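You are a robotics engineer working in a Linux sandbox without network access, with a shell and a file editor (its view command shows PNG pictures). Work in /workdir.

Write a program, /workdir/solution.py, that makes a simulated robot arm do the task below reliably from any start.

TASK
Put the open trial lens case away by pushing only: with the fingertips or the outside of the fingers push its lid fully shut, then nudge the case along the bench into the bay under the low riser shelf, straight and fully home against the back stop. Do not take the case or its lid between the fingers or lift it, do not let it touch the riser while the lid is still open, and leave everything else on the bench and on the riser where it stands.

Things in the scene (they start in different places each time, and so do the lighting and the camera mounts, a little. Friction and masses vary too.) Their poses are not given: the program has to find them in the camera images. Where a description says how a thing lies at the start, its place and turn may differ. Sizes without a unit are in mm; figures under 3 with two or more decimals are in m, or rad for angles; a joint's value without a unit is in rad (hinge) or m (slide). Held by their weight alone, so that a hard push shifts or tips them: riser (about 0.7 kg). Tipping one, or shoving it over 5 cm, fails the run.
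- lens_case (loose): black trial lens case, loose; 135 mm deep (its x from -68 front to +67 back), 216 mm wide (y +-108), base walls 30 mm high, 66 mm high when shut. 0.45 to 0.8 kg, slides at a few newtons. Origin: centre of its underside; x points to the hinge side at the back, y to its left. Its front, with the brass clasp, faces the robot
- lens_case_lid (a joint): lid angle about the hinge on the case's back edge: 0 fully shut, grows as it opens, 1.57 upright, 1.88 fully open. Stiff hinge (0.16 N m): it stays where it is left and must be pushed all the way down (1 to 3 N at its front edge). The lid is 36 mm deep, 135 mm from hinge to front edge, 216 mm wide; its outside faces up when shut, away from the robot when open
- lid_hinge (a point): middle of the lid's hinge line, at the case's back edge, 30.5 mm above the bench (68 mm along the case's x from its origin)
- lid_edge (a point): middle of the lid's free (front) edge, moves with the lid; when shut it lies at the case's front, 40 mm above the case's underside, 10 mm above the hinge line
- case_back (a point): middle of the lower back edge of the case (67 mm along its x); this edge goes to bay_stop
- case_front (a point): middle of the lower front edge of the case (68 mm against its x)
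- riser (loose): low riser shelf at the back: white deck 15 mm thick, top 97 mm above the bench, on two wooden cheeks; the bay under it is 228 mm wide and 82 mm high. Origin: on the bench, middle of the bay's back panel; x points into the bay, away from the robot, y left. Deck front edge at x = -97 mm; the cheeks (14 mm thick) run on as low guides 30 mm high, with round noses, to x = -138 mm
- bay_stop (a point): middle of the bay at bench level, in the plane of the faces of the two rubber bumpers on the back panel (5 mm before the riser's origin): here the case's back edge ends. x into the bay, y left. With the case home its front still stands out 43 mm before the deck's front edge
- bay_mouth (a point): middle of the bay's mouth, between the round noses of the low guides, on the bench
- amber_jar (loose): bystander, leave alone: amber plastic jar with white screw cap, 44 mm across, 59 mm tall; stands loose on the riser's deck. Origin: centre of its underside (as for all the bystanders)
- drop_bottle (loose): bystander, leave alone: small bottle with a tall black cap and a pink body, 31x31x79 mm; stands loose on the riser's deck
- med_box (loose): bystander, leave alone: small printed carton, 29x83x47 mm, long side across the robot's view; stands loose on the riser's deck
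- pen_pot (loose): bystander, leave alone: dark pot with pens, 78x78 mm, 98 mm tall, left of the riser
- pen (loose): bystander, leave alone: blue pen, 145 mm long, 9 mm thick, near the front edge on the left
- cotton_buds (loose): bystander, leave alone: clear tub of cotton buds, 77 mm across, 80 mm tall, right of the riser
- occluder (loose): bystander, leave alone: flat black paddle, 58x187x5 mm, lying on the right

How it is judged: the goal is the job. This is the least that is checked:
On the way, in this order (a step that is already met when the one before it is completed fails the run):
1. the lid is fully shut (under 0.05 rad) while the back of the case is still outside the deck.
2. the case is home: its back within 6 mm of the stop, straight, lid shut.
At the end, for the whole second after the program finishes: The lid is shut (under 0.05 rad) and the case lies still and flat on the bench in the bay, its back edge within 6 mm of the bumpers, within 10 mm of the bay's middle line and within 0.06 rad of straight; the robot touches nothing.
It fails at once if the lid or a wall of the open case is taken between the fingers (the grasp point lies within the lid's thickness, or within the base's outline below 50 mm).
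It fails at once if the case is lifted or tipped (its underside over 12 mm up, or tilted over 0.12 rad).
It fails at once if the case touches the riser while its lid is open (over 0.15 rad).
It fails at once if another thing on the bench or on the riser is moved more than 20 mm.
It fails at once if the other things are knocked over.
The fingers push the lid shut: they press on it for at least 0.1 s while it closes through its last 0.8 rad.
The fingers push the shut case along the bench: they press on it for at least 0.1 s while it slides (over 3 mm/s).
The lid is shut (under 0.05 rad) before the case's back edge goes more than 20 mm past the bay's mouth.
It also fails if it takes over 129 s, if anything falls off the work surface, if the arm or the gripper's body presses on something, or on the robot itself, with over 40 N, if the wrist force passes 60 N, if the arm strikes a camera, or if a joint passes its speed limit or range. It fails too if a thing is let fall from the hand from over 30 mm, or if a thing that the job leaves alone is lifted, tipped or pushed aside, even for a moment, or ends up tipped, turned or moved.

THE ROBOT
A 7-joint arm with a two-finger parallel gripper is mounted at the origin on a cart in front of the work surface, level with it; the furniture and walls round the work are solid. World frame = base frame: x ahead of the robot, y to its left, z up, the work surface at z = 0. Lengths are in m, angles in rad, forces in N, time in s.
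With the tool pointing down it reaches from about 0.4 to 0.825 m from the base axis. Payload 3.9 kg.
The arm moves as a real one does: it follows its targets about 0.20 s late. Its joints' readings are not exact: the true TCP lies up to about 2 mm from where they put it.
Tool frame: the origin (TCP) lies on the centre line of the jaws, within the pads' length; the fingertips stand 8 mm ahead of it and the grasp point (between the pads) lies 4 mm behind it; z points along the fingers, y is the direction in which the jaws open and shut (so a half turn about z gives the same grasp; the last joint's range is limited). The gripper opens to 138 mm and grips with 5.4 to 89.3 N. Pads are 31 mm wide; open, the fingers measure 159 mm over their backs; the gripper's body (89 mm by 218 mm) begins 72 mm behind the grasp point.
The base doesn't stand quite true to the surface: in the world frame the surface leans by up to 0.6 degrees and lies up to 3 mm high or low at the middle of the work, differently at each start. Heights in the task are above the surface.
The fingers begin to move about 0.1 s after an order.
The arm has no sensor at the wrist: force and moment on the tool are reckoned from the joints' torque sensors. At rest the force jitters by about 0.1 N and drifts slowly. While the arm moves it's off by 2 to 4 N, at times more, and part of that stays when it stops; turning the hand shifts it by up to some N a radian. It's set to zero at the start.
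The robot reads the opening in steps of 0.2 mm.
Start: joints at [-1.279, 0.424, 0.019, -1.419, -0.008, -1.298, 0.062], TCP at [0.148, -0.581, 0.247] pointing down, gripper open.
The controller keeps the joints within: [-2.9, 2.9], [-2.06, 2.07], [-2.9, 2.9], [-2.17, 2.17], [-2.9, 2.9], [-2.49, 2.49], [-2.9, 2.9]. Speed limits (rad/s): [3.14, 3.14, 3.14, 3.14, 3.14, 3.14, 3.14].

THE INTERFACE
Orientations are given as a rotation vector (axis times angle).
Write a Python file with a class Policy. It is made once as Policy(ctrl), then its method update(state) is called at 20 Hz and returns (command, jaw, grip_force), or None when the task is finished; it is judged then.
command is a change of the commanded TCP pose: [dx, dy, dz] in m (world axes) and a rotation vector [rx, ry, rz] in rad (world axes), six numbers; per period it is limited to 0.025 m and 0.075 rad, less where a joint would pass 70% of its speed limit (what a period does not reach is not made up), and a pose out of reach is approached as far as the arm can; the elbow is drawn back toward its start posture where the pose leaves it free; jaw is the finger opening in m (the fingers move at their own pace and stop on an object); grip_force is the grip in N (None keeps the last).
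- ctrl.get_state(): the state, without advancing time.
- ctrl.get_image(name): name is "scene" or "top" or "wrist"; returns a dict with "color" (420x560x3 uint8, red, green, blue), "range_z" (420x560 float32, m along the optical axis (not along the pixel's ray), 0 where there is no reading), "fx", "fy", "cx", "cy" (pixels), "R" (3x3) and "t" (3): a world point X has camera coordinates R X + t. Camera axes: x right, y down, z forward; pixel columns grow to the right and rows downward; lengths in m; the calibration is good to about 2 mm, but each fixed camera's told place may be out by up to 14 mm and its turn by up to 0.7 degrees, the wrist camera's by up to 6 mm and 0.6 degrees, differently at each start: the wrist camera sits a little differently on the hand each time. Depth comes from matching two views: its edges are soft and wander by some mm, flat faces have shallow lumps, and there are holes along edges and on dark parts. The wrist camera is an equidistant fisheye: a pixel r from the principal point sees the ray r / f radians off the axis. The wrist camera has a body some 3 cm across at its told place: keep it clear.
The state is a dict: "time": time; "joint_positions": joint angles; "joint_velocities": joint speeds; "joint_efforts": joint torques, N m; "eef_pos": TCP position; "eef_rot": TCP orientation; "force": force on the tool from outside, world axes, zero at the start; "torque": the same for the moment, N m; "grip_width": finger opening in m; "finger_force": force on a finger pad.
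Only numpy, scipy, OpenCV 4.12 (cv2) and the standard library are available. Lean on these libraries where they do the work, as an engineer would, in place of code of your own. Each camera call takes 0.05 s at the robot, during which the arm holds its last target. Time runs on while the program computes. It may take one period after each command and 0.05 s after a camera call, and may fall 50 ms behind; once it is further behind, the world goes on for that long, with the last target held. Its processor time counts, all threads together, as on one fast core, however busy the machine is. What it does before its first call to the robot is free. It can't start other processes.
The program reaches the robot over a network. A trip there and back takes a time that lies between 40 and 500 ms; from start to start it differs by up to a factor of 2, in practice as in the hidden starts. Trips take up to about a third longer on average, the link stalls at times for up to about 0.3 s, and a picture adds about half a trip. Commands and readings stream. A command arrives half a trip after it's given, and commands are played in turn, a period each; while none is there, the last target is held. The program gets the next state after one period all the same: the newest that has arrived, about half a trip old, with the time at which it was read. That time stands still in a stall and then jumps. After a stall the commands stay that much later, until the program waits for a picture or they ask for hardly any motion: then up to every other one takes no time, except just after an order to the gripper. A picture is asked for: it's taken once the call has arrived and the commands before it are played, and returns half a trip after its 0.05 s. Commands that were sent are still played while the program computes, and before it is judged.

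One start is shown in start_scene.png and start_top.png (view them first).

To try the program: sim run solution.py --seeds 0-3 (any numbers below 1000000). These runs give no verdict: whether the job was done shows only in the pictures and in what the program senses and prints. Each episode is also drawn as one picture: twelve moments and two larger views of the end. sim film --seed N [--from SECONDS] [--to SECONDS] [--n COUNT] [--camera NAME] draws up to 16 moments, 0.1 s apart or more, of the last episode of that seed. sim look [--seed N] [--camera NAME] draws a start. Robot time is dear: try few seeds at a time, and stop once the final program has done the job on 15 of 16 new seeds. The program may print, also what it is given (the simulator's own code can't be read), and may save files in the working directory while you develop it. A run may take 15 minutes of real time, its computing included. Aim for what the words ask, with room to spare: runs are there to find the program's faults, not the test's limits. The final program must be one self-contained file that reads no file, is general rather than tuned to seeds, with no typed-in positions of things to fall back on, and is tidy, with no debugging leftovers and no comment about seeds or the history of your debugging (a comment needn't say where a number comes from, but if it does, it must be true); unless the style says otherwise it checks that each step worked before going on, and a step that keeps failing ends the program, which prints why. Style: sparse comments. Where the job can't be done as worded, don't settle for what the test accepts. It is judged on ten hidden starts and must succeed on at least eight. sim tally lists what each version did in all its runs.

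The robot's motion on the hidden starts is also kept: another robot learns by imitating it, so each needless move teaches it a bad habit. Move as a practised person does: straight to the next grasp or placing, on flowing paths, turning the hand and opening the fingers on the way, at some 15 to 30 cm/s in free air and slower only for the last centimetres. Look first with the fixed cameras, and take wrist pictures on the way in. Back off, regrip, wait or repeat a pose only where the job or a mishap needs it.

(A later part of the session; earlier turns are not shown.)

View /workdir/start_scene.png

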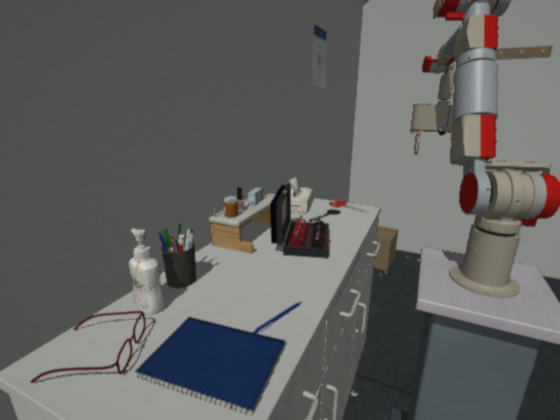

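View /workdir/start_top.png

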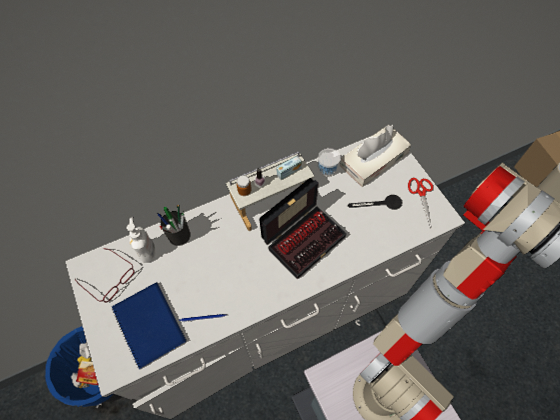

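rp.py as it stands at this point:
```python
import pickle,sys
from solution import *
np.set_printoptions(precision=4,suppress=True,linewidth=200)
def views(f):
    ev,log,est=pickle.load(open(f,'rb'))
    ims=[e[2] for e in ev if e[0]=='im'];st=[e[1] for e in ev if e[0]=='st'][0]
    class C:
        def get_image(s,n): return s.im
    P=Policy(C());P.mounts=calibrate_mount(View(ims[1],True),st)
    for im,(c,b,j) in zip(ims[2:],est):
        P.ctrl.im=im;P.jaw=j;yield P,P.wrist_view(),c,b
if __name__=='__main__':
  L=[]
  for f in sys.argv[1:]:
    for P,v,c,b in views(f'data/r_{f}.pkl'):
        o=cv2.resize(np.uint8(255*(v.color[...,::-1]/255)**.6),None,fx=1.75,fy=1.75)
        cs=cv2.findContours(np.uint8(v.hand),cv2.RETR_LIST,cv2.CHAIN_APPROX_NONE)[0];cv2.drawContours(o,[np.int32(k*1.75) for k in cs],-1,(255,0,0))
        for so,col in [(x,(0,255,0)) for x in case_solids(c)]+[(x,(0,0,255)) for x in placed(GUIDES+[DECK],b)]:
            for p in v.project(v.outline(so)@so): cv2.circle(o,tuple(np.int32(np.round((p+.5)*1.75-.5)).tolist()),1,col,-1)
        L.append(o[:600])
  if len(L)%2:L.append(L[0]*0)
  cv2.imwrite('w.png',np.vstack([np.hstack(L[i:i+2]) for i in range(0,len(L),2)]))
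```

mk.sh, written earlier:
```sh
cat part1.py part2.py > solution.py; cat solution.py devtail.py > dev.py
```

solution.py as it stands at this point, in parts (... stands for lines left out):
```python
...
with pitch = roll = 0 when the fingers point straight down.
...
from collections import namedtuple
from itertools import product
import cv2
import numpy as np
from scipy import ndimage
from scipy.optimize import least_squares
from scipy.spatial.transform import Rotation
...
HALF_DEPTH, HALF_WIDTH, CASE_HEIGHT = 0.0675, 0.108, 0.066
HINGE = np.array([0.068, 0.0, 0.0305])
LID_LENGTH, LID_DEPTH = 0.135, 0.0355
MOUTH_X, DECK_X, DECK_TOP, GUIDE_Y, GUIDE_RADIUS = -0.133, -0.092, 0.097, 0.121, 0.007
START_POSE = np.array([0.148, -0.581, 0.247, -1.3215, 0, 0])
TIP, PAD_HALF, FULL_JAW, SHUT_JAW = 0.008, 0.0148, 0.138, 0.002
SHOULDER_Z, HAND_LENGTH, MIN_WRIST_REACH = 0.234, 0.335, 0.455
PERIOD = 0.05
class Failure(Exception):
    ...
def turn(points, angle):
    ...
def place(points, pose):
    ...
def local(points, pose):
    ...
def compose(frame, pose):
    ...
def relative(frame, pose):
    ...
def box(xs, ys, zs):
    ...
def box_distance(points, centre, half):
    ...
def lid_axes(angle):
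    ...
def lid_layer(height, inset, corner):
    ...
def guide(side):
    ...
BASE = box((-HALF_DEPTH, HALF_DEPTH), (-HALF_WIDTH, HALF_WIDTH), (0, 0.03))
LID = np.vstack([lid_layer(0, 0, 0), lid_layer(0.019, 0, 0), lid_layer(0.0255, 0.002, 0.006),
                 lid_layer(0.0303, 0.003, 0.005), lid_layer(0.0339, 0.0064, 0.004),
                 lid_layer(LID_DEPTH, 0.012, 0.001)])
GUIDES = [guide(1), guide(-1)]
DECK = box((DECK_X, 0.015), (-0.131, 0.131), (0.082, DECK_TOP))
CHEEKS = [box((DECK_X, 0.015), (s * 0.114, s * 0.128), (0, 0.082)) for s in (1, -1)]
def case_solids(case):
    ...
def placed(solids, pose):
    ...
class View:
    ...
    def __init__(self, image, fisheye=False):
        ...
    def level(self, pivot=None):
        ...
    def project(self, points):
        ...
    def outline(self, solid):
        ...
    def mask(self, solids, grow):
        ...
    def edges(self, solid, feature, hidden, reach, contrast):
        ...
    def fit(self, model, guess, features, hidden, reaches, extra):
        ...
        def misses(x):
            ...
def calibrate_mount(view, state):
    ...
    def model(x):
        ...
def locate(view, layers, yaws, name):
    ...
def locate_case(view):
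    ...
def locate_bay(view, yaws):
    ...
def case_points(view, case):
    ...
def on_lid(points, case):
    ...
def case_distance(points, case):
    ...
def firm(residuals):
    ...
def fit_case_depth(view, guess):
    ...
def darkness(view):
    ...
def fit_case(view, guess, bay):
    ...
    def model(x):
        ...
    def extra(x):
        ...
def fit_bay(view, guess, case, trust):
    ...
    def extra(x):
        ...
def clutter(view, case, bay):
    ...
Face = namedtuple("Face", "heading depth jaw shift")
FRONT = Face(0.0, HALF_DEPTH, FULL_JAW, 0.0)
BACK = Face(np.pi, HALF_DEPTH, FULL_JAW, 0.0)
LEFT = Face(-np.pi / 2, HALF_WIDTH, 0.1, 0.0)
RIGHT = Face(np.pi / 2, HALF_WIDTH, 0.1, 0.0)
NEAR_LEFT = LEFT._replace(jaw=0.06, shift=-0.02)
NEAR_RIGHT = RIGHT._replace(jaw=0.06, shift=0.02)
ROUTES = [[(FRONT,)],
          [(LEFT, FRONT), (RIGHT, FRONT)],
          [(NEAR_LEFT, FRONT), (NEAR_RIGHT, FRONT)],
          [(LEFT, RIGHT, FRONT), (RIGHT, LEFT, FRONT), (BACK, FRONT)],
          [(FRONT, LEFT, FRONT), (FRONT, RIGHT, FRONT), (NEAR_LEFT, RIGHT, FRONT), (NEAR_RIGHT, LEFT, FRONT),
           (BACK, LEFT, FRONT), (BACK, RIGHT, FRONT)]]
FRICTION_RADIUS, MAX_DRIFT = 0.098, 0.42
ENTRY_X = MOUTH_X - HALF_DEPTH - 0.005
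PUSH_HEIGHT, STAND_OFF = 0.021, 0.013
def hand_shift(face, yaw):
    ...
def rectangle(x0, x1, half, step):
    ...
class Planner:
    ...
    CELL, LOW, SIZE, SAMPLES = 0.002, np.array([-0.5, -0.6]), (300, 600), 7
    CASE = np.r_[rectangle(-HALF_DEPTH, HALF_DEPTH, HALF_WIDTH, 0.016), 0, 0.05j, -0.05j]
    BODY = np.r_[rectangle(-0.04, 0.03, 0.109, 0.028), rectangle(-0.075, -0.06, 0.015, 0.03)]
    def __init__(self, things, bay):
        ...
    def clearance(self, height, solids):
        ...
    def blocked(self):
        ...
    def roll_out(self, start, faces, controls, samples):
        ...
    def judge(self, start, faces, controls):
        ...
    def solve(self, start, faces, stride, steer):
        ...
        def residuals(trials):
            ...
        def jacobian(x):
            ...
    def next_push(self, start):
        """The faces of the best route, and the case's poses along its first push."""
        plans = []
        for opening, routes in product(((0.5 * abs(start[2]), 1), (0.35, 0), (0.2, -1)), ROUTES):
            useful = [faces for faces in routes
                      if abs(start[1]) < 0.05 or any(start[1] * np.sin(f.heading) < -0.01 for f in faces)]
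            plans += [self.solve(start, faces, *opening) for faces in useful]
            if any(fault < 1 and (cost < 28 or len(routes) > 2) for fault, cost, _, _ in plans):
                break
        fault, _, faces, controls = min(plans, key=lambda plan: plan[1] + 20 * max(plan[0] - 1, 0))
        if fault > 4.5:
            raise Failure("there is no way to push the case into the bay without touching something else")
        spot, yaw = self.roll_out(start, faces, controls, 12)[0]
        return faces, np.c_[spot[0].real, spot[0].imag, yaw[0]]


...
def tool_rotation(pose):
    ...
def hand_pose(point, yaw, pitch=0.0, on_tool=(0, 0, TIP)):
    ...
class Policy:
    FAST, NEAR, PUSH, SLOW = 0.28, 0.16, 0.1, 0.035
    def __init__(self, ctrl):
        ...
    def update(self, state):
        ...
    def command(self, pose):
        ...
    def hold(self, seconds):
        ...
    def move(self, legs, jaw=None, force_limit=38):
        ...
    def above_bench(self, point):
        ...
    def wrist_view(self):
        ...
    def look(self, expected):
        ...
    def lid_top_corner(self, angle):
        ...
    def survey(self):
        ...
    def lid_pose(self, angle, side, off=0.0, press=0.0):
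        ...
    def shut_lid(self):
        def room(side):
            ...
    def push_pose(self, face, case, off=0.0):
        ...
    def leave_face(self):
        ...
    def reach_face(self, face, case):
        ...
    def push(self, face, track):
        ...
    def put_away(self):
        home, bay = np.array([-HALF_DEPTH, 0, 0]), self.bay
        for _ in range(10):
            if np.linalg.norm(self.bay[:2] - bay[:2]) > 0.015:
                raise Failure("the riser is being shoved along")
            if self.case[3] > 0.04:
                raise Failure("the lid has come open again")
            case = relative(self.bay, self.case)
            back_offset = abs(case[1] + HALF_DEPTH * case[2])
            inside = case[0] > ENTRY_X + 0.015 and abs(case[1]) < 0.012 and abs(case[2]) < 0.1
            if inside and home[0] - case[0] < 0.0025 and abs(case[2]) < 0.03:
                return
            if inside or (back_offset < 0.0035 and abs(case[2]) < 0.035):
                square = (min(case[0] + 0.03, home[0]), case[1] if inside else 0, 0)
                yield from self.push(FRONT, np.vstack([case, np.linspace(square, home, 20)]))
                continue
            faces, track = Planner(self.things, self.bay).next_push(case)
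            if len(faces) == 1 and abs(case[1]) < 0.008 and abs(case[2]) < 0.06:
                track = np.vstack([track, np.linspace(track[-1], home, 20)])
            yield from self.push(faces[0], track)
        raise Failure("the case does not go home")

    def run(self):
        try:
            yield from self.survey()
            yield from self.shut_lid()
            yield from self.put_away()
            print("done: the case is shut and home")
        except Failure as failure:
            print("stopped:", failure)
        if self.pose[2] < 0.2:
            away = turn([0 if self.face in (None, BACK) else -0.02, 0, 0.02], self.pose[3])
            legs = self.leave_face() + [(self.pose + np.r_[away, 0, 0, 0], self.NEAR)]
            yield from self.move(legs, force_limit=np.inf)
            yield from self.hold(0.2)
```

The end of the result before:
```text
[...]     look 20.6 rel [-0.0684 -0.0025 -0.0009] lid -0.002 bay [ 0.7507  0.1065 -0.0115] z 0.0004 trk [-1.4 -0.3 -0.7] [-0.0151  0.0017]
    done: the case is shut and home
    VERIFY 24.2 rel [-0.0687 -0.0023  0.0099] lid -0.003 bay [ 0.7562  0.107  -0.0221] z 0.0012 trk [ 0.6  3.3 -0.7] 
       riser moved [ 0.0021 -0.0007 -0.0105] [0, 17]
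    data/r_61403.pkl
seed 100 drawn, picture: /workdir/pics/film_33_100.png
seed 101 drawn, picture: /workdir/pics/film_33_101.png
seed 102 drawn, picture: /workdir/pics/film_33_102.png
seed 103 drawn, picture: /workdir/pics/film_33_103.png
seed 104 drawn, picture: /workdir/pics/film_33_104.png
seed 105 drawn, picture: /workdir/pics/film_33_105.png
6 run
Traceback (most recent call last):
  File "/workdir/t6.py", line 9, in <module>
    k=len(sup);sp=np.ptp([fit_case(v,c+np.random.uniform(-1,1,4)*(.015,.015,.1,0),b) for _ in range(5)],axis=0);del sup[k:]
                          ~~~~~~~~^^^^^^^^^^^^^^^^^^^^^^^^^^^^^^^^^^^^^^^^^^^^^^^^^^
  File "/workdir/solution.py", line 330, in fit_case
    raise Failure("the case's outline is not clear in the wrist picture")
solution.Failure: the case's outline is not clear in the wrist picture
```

```bash
cd /workdir; cat > t7.py <<'E'
from rp import *
for f in ('64442','22199','03435','96623','61403','14195'):
    V=list(views(f'data/r_{f}.pkl'));o=[]
    for i,(P,v,c,b) in enumerate(V):
        home=relative(b,c)[0]>-.1
        amp=np.array((.02,.02,.1,.2) if i==0 else (.035,.015,.12,0) if i==1 else (.006,.008,.03,0) if home else (.015,.015,.1,0));bad=fail=0
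        for _ in range(12):
            try: bad+=np.abs((fit_case(v,c+np.random.uniform(-1,1,4)*amp,b)-c)/(.002,.002,.01,.02)).max()>1
            except Failure: fail+=1
        o.append((int(bad),fail))
    print(f,o)
    if f in('61403','03435'):
        L=[]
        for P,v,c,_ in (V[0],V[-1]):
            g=np.moveaxis(np.mgrid[0:240,0:720],0,-1).reshape(-1,2)*.0005;p=place(np.c_[-.0-g[:,0],.18-g[:,1],np.full(len(g),.0965)],V[0][3])
            L.append(cv2.remap(v.grey/np.median(v.grey[v.bench])*190,np.float32(v.project(p).reshape(240,720,2)),None,1))
        cv2.imwrite(f'd{f}.png',np.clip(np.dstack([L[0],L[0],L[1]]),0,255))
cv2.imwrite('w.png',cv2.resize(np.vstack([cv2.imread('d61403.png'),cv2.imread('d03435.png')]),None,fx=2,fy=2))
E
python3 t7.py
```

View /workdir/w.png

```text
64442 [(0, 0), (0, 0), (0, 0), (0, 0)]
22199 [(0, 0), (0, 0), (0, 0), (0, 0), (0, 0), (0, 0)]
03435 [(0, 0), (1, 0), (1, 0), (0, 0), (0, 0)]
96623 [(0, 0), (1, 0), (0, 0), (12, 0), (0, 0), (0, 0)]
61403 [(0, 0), (0, 0), (0, 0), (0, 0), (0, 0)]
14195 [(0, 0), (0, 0), (0, 0), (0, 0)]
[ WARN:0@24.117] global loadsave.cpp:1063 imwrite_ Unsupported depth image for selected encoder is fallbacked to CV_8U.
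```

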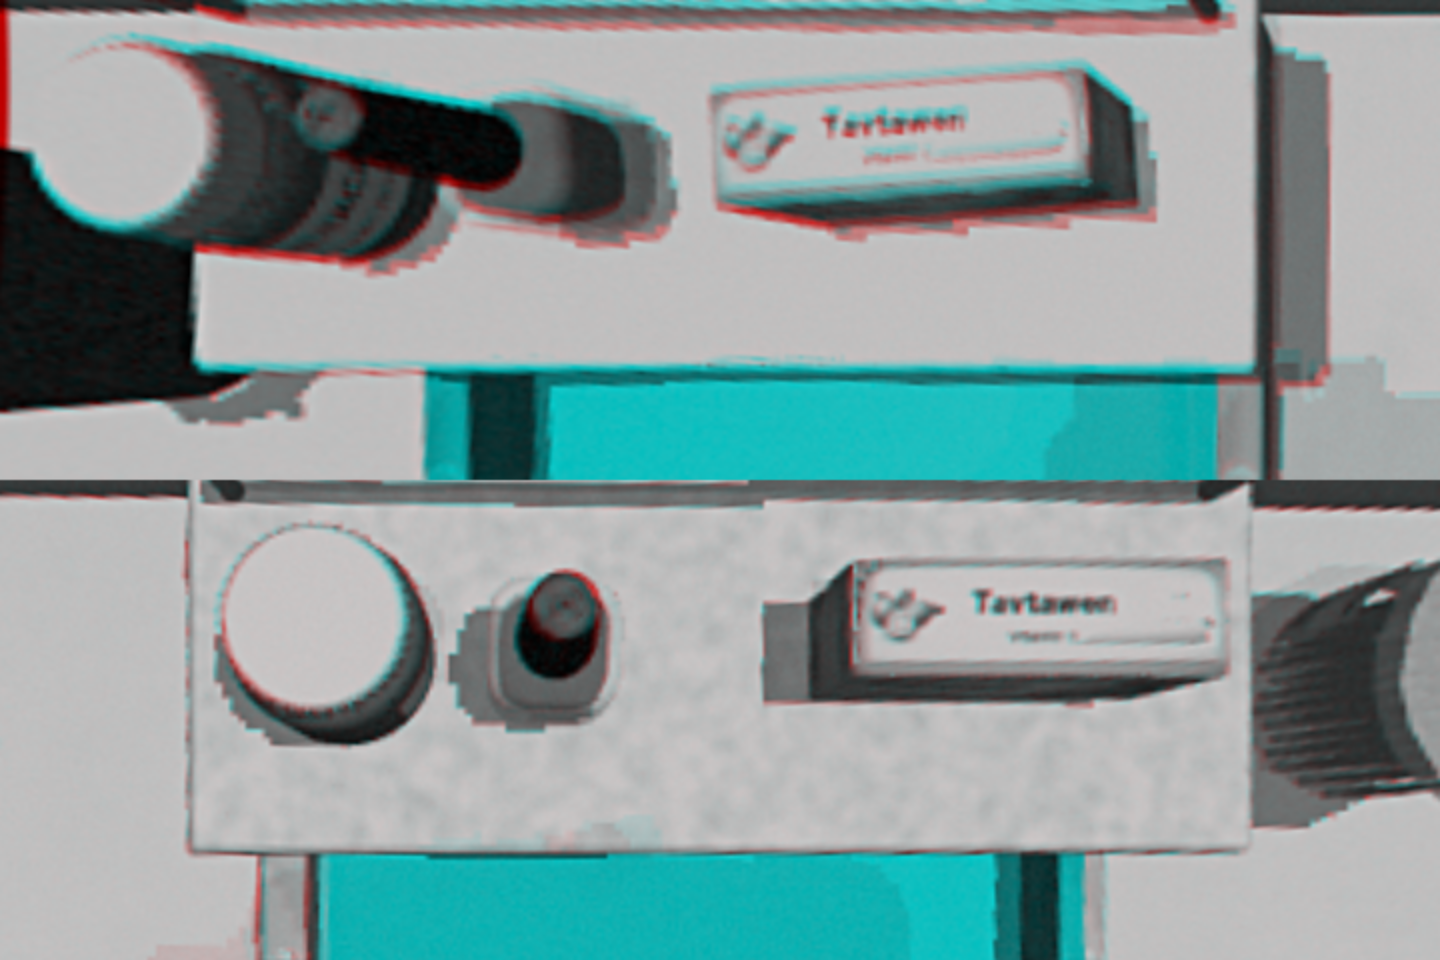

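```bash
cd /workdir; python3 - <<'E'
def rep(s,a,b):
    assert a in s,a
    return s.replace(a,b)
s=open('part2.py').read()
s=rep(s,"20 * max(plan[0] - 1, 0)","30 * max(plan[0] - 0.7, 0)")
s=rep(s,"home[0] - case[0] < 0.0025","home[0] - case[0] < 0.002")
s=rep(s,"""                return
            if inside or""","""                return
            # Stop just short until the gap has been seen from close by, so as not to shove the riser.
            goal = home if case[0] > home[0] - 0.02 else home - (0.001, 0, 0)
            if inside or""")
s=rep(s,"0.03, home[0])","0.03, goal[0])").replace("square, home, 20","square, goal, 20").replace("track[-1], home, 20","track[-1], goal, 20")
s=rep(s,"""            print("done: the case is shut and home")""","""            x, y, yaw = relative(self.bay, self.case)
            print(f"done: {-1000 * (x + HALF_DEPTH):.1f} mm from the stop, {1000 * y:.1f} mm off centre, "
                  f"turned {yaw:.3f} rad, lid at {self.case[3]:.3f} rad")""")
open('part2.py','w').write(s)
E
sh mk.sh; sed -n '/^class Policy/,$p' solution.py; awk 'length>120' solution.py; sim run solution.py --seeds 200-207
```

```text
class Policy:
    FAST, NEAR, PUSH, SLOW = 0.28, 0.16, 0.1, 0.035

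    def __init__(self, ctrl):
        self.ctrl = ctrl
        self.pose, self.jaw = START_POSE.copy(), FULL_JAW
        self.face = None
        self.script = self.run()

    def update(self, state):
        self.state = state
        return next(self.script, None)

    def command(self, pose):
        spin = (tool_rotation(pose) * tool_rotation(self.pose).inv()).as_rotvec()
        step, self.pose = np.r_[pose[:3] - self.pose[:3], spin], pose
        return step, self.jaw, 20.0

    def hold(self, seconds):
        for _ in range(round(seconds / PERIOD)):
            yield self.command(self.pose)

    def move(self, legs, jaw=None, force_limit=38):
        """Flow through legs of (pose, speed), changing the finger opening on the way."""
        poses = np.array([self.pose] + [pose for pose, _ in legs])
        steps = np.diff(poses, axis=0)
        spans = np.maximum(np.linalg.norm(steps[:, :3], axis=1) / [speed for _, speed in legs],
                           np.linalg.norm(steps[:, 3:], axis=1) / 1.3)
        times = np.r_[0, np.cumsum(spans + 1e-6)]
        ticks = np.arange(-3, times[-1] / PERIOD + 5) * PERIOD
        track = np.array([np.interp(ticks, times, column) for column in poses.T]).T
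        for tick, pose in zip(ticks, ndimage.gaussian_filter1d(track, 1.8, axis=0, mode="nearest", radius=4)):
            if np.linalg.norm(self.state["force"]) > force_limit:
                raise Failure("the hand met something hard")
            if jaw is not None and tick > 0.15:
                self.jaw = jaw
            yield self.command(pose)

    def above_bench(self, point):
        return np.asarray(point, float) + (0, 0, self.bench_z)

    def wrist_view(self):
        view = View(self.ctrl.get_image("wrist"), fisheye=True)
        (told_eye, told_axes), (eye, axes) = self.mounts
        tool = view.axes @ told_axes.T
        self.seen_tcp = view.eye - tool @ told_eye
        view.eye, view.axes = self.seen_tcp + tool @ eye, tool @ axes
        parts = [box((-0.016, 0.016), (s * self.jaw / 2, s * (self.jaw / 2 + 0.011)), (-0.09, TIP)) for s in (1, -1)]
        parts.append(box((-0.026, 0.026), (-0.11, 0.11), (-0.15, -0.08)))
        view.hand = view.mask([part @ tool.T + self.seen_tcp for part in parts], 4)
        view.level(self.seen_tcp)
        self.bench_z = view.bench_z
        return view

    def look(self, expected):
        view = self.wrist_view()
        self.case = fit_case(view, expected, self.bay)
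        bay, _ = fit_bay(view, self.bay, self.case, (0.003, 0.001, 0.001))
        if self.face not in (None, FRONT):
            # With the hand turned the camera's errors differ, so only the relative pose is kept.
            self.case[:3] = compose(self.bay, relative(bay, self.case))
        else:
            self.bay = bay

    def lid_top_corner(self, angle):
        return np.array([LID_LENGTH, 0, LID_DEPTH]) @ lid_axes(angle) + HINGE

    def survey(self):
        top = View(self.ctrl.get_image("top"))
        self.mounts = calibrate_mount(View(self.ctrl.get_image("wrist"), fisheye=True), self.ctrl.get_state())
        top.level()
        case, bay = locate_case(top), locate_bay(top, np.arange(-0.24, 0.25, 0.08))

        spot = place([max(self.lid_top_corner(case[3])[0], 0.1) - 0.04, 0, 0.235], case)
        spot[1] += 0.2 * min(bay[1] - spot[1], 0)
        yield from self.move([(hand_pose(spot, bay[2]), self.FAST)], jaw=SHUT_JAW)
        yield from self.hold(0.25)

        view = self.wrist_view()
        self.bay = locate_bay(view, bay[2] + np.linspace(-0.06, 0.06, 5))
        self.case = fit_case(view, np.r_[case[:2] + self.bay[:2] - bay[:2], case[2:]], self.bay)
        self.bay, support = fit_bay(view, self.bay, self.case, (0.01, 0.01, 0.05))
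        if sum(support) < 15:
            raise Failure("the riser's guides are not clear in the wrist picture")
        from_top = clutter(top, case, bay) + np.r_[self.case[:2] - case[:2], 0]
        # The top camera only fills in what the wrist camera could not see.
        unseen = view.hand | view.mask(case_solids(self.case), 7)
        unseen = ndimage.map_coordinates(np.uint8(unseen), view.project(from_top).T[::-1], order=0, cval=1) > 0
        things = np.vstack([clutter(view, self.case, self.bay), from_top[unseen]])
        self.things = things[case_distance(things, self.case) > 0.008]
        if Planner(self.things, self.bay).blocked():
            raise Failure("something stands in front of the bay, and it may not be moved")

    def lid_pose(self, angle, side, off=0.0, press=0.0):
        """Shut fingers on the outside of the lid, reaching a little past its free edge.

        A level push on the upright lid would slide a light case along. So the fingers slope over
        the edge and creep toward the hinge as it turns, which presses the case onto the bench.
        """
        overlap = np.interp(min(self.case[3], 1.55) - angle, (0, 0.4, 1.2), (0.012, 0.019, 0.026))
        slope = np.interp(angle, (0.3, 1.3, 1.55, 1.8), (0, 0.55, 0.55, 0))
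        for _ in range(2):
            run = max(slope, np.pi / 2 - angle)
            tip = self.lid_top_corner(angle) + (overlap * np.sin(run) + off, side, -overlap * np.cos(run) - press)
            pose = hand_pose(self.above_bench(place(tip, self.case)), self.case[2], -slope, (-PAD_HALF, 0, TIP))
            slope = -pose[4]
        return pose

    def shut_lid(self):
        def room(side):
            pose = self.lid_pose(angle, side, STAND_OFF)
            near = local(self.things[self.things[:, 2] > pose[2] - 0.02, :2], pose[[0, 1, 3]])
            return box_distance(near, (0, 0), (PAD_HALF + 0.002, 0.012)).min(initial=0.012)

        for attempt in range(3):
            angle = self.case[3]
            side = max((0, 0.02, -0.02, 0.04, -0.04, 0.06, -0.06), key=room)
            if room(side) < 0.002:
                raise Failure("there is no room for the fingers behind the lid")
            start = self.lid_pose(angle, side, STAND_OFF) if angle > 0.8 else self.lid_pose(angle + 0.1, side)
            legs = [(start + (0, 0, 0.03 * np.sin(angle), 0, 0, 0), self.NEAR), (start, self.NEAR)]
            legs += [(self.lid_pose(a, side), np.interp(a, (0.05, 0.35, 0.9, 1.3), (self.SLOW, 0.14, 0.14, 0.07)))
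                     for a in np.linspace(angle, 0.03, 20)]
            legs += [(self.lid_pose(0, side, press=0.002 * attempt - 0.0013), self.SLOW)]
            yield from self.move(legs, jaw=SHUT_JAW)
            yield from self.hold(0.1)
            yield from self.move([(hand_pose(self.pose[:3] + (0, 0, 0.02), self.pose[3]), self.NEAR)])
            yield from self.hold(0.2)
            self.look(np.r_[self.case[:3], 0])
            if self.case[3] < 0.02:
                return
        raise Failure("the lid does not shut")

    def push_pose(self, face, case, off=0.0):
        """Both fingers against a face of the case, whose pose is given in the bay's frame."""
        case = compose(self.bay, case)
        heading = case[2] + face.heading
        sign, yaw = (-1, case[2]) if face is BACK else (1, heading)
        ahead = turn([1, 0, 0], heading)
        point = self.above_bench((*case[:2], PUSH_HEIGHT)) + turn([-face.depth - off, self.shift, 0], heading)
        pose = hand_pose(point, yaw, -0.12 if face in (FRONT, BACK) else -0.04, (sign * PAD_HALF, 0, TIP))
        # Fingers that lean over the case touch it higher up.
        pose[:3] -= ahead * max(0.0, np.tan(sign * pose[4])) * (0.058 - PUSH_HEIGHT)
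        return pose

    def leave_face(self):
        if self.face is None:
            return []
        away = turn([0.008 if self.face is BACK else -0.008, 0, 0.006], self.pose[3])
        self.face = None
        return [(self.pose + np.r_[away, 0, 0, 0], self.PUSH)]

    def reach_face(self, face, case):
        """Legs over the case and down beside one of its faces."""
        if face is self.face:
            self.shift = local(self.seen_tcp, compose(self.bay, case + (0, 0, face.heading)))[1]
            return []
        legs = self.leave_face()
        self.shift = hand_shift(face, case[2])
        here, there = (legs[-1][0] if legs else self.pose), self.push_pose(face, case, STAND_OFF)
        line = np.linspace(here, self.push_pose(face, case, STAND_OFF + 0.004), 7)
        height = CASE_HEIGHT + 0.022
        deck_edge = box((DECK_X,), np.linspace(-0.13, 0.13, 14), (DECK_TOP,))
        tall = np.vstack([self.things[self.things[:, 2] > CASE_HEIGHT], place(deck_edge, self.bay)])
        for pose in line:
            near = local(tall[:, :2], pose[[0, 1, 3]])
            for half, above_tip in (((0.02, 0.08), 0), ((0.06, 0.109), 0.083)):
                under = box_distance(near, (0, 0), half) < 0.008
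                height = max(height, tall[under, 2].max(initial=0) + 0.015 - above_tip)
        arch = np.array([-0.006, 0.008, 0.013, 0.015, 0.013, 0.008, -0.003])
        legs += [(hand_pose(self.above_bench((*pose[:2], height + rise)), pose[3]), self.FAST)
                 for pose, rise in zip(line, arch)][0 if legs or height > CASE_HEIGHT + 0.035 else 1:]
        self.face = face
        return legs + [(there, self.NEAR)]

    def push(self, face, track):
        legs = self.reach_face(face, track[0]) + [(self.push_pose(face, track[0]), 0.05)]
        remaining = np.linalg.norm(track[:, :2] - track[-1, :2], axis=1)
        legs += [(self.push_pose(face, case), np.interp(left, (0.005, 0.03), (self.SLOW, self.PUSH)))
                 for case, left in zip(track, remaining)]
        yield from self.move(legs, face.jaw)
        expected = np.r_[compose(self.bay, track[-1]), 0]
        if face is BACK:
            legs = self.leave_face()
            legs += [(hand_pose(self.above_bench((*spot[:2], CASE_HEIGHT + 0.03)), self.pose[3]), self.NEAR)
                     for spot in (legs[0][0], expected)]
            yield from self.move(legs)
        yield from self.hold(0.25)
        self.look(expected)

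    def put_away(self):
        home, bay = np.array([-HALF_DEPTH, 0, 0]), self.bay
        for _ in range(10):
            if np.linalg.norm(self.bay[:2] - bay[:2]) > 0.015:
                raise Failure("the riser is being shoved along")
            if self.case[3] > 0.04:
                raise Failure("the lid has come open again")
            case = relative(self.bay, self.case)
            back_offset = abs(case[1] + HALF_DEPTH * case[2])
            inside = case[0] > ENTRY_X + 0.015 and abs(case[1]) < 0.012 and abs(case[2]) < 0.1
            if inside and home[0] - case[0] < 0.002 and abs(case[2]) < 0.03:
                return
            # Stop just short until the gap has been seen from close by, so as not to shove the riser.
            goal = home if case[0] > home[0] - 0.02 else home - (0.001, 0, 0)
            if inside or (back_offset < 0.0035 and abs(case[2]) < 0.035):
                square = (min(case[0] + 0.03, goal[0]), case[1] if inside else 0, 0)
                yield from self.push(FRONT, np.vstack([case, np.linspace(square, goal, 20)]))
                continue
            faces, track = Planner(self.things, self.bay).next_push(case)
            if len(faces) == 1 and abs(case[1]) < 0.008 and abs(case[2]) < 0.06:
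                track = np.vstack([track, np.linspace(track[-1], goal, 20)])
            yield from self.push(faces[0], track)
        raise Failure("the case does not go home")

    def run(self):
        try:
            yield from self.survey()
            yield from self.shut_lid()
            yield from self.put_away()
            x, y, yaw = relative(self.bay, self.case)
            print(f"done: {-1000 * (x + HALF_DEPTH):.1f} mm from the stop, {1000 * y:.1f} mm off centre, "
                  f"turned {yaw:.3f} rad, lid at {self.case[3]:.3f} rad")
        except Failure as failure:
            print("stopped:", failure)
        if self.pose[2] < 0.2:
            away = turn([0 if self.face in (None, BACK) else -0.02, 0, 0.02], self.pose[3])
            legs = self.leave_face() + [(self.pose + np.r_[away, 0, 0, 0], self.NEAR)]
            yield from self.move(legs, force_limit=np.inf)
            yield from self.hold(0.2)
seed 200: ran (18.12 s, 0.82 s of it while the program computed)
  peaks (forces smoothed over 0.04 s; joint_speed as a share of its limit): {'wrist_N': 4.83, 'joint_speed': 0.52}
  printed:
    done: 0.7 mm from the stop, 0.1 mm off centre, turned 0.003 rad, lid at 0.001 rad
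seed 201: ran (25.64 s, 1.45 s of it while the program computed)
  peaks (forces smoothed over 0.04 s; joint_speed as a share of its limit): {'wrist_N': 15.45, 'joint_speed': 0.51}
  printed:
    done: 0.8 mm from the stop, 0.3 mm off centre, turned 0.001 rad, lid at -0.001 rad
seed 202: ran (2.84 s, 0.35 s of it while the program computed)
  peaks (forces smoothed over 0.04 s; joint_speed as a share of its limit): {'wrist_N': 2.78, 'joint_speed': 0.02}
  printed:
    stopped: the case is not where it should be
seed 203: ran (27.96 s, 1.48 s of it while the program computed)
  peaks (forces smoothed over 0.04 s; joint_speed as a share of its limit): {'wrist_N': 5.26, 'joint_speed': 0.54}
  printed:
    done: 1.5 mm from the stop, -0.9 mm off centre, turned -0.004 rad, lid at -0.002 rad
seed 204: ran (17.11 s, 1.11 s of it while the program computed)
  peaks (forces smoothed over 0.04 s; joint_speed as a share of its limit): {'wrist_N': 12.5, 'joint_speed': 0.47}
  printed:
    stopped: the case's outline is not clear in the wrist picture
seed 205: ran (25.74 s, 0.85 s of it while the program computed)
  peaks (forces smoothed over 0.04 s; joint_speed as a share of its limit): {'wrist_N': 8.34, 'joint_speed': 0.49}
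  printed:
    done: 0.8 mm from the stop, -0.3 mm off centre, turned 0.000 rad, lid at -0.002 rad
seed 206: ran (25.92 s, 1.17 s of it while the program computed)
  peaks (forces smoothed over 0.04 s; joint_speed as a share of its limit): {'wrist_N': 5.03, 'joint_speed': 0.48}
  printed:
    done: 1.9 mm from the stop, 1.2 mm off centre, turned 0.015 rad, lid at -0.001 rad
seed 207: ran (25.61 s, 1.22 s of it while the program computed)
  peaks (forces smoothed over 0.04 s; joint_speed as a share of its limit): {'wrist_N': 11.3, 'joint_speed': 0.46}
  printed:
    done: 1.1 mm from the stop, -0.7 mm off centre, turned -0.001 rad, lid at 0.001 rad
seed 200 drawn, picture: /workdir/pics/film_41_200.png
seed 201 drawn, picture: /workdir/pics/film_41_201.png
seed 203 drawn, picture: /workdir/pics/film_41_203.png
seed 204 drawn, picture: /workdir/pics/film_41_204.png
seed 205 drawn, picture: /workdir/pics/film_41_205.png
seed 206 drawn, picture: /workdir/pics/film_41_206.png
seed 207 drawn, picture: /workdir/pics/film_41_207.png
8 run
```

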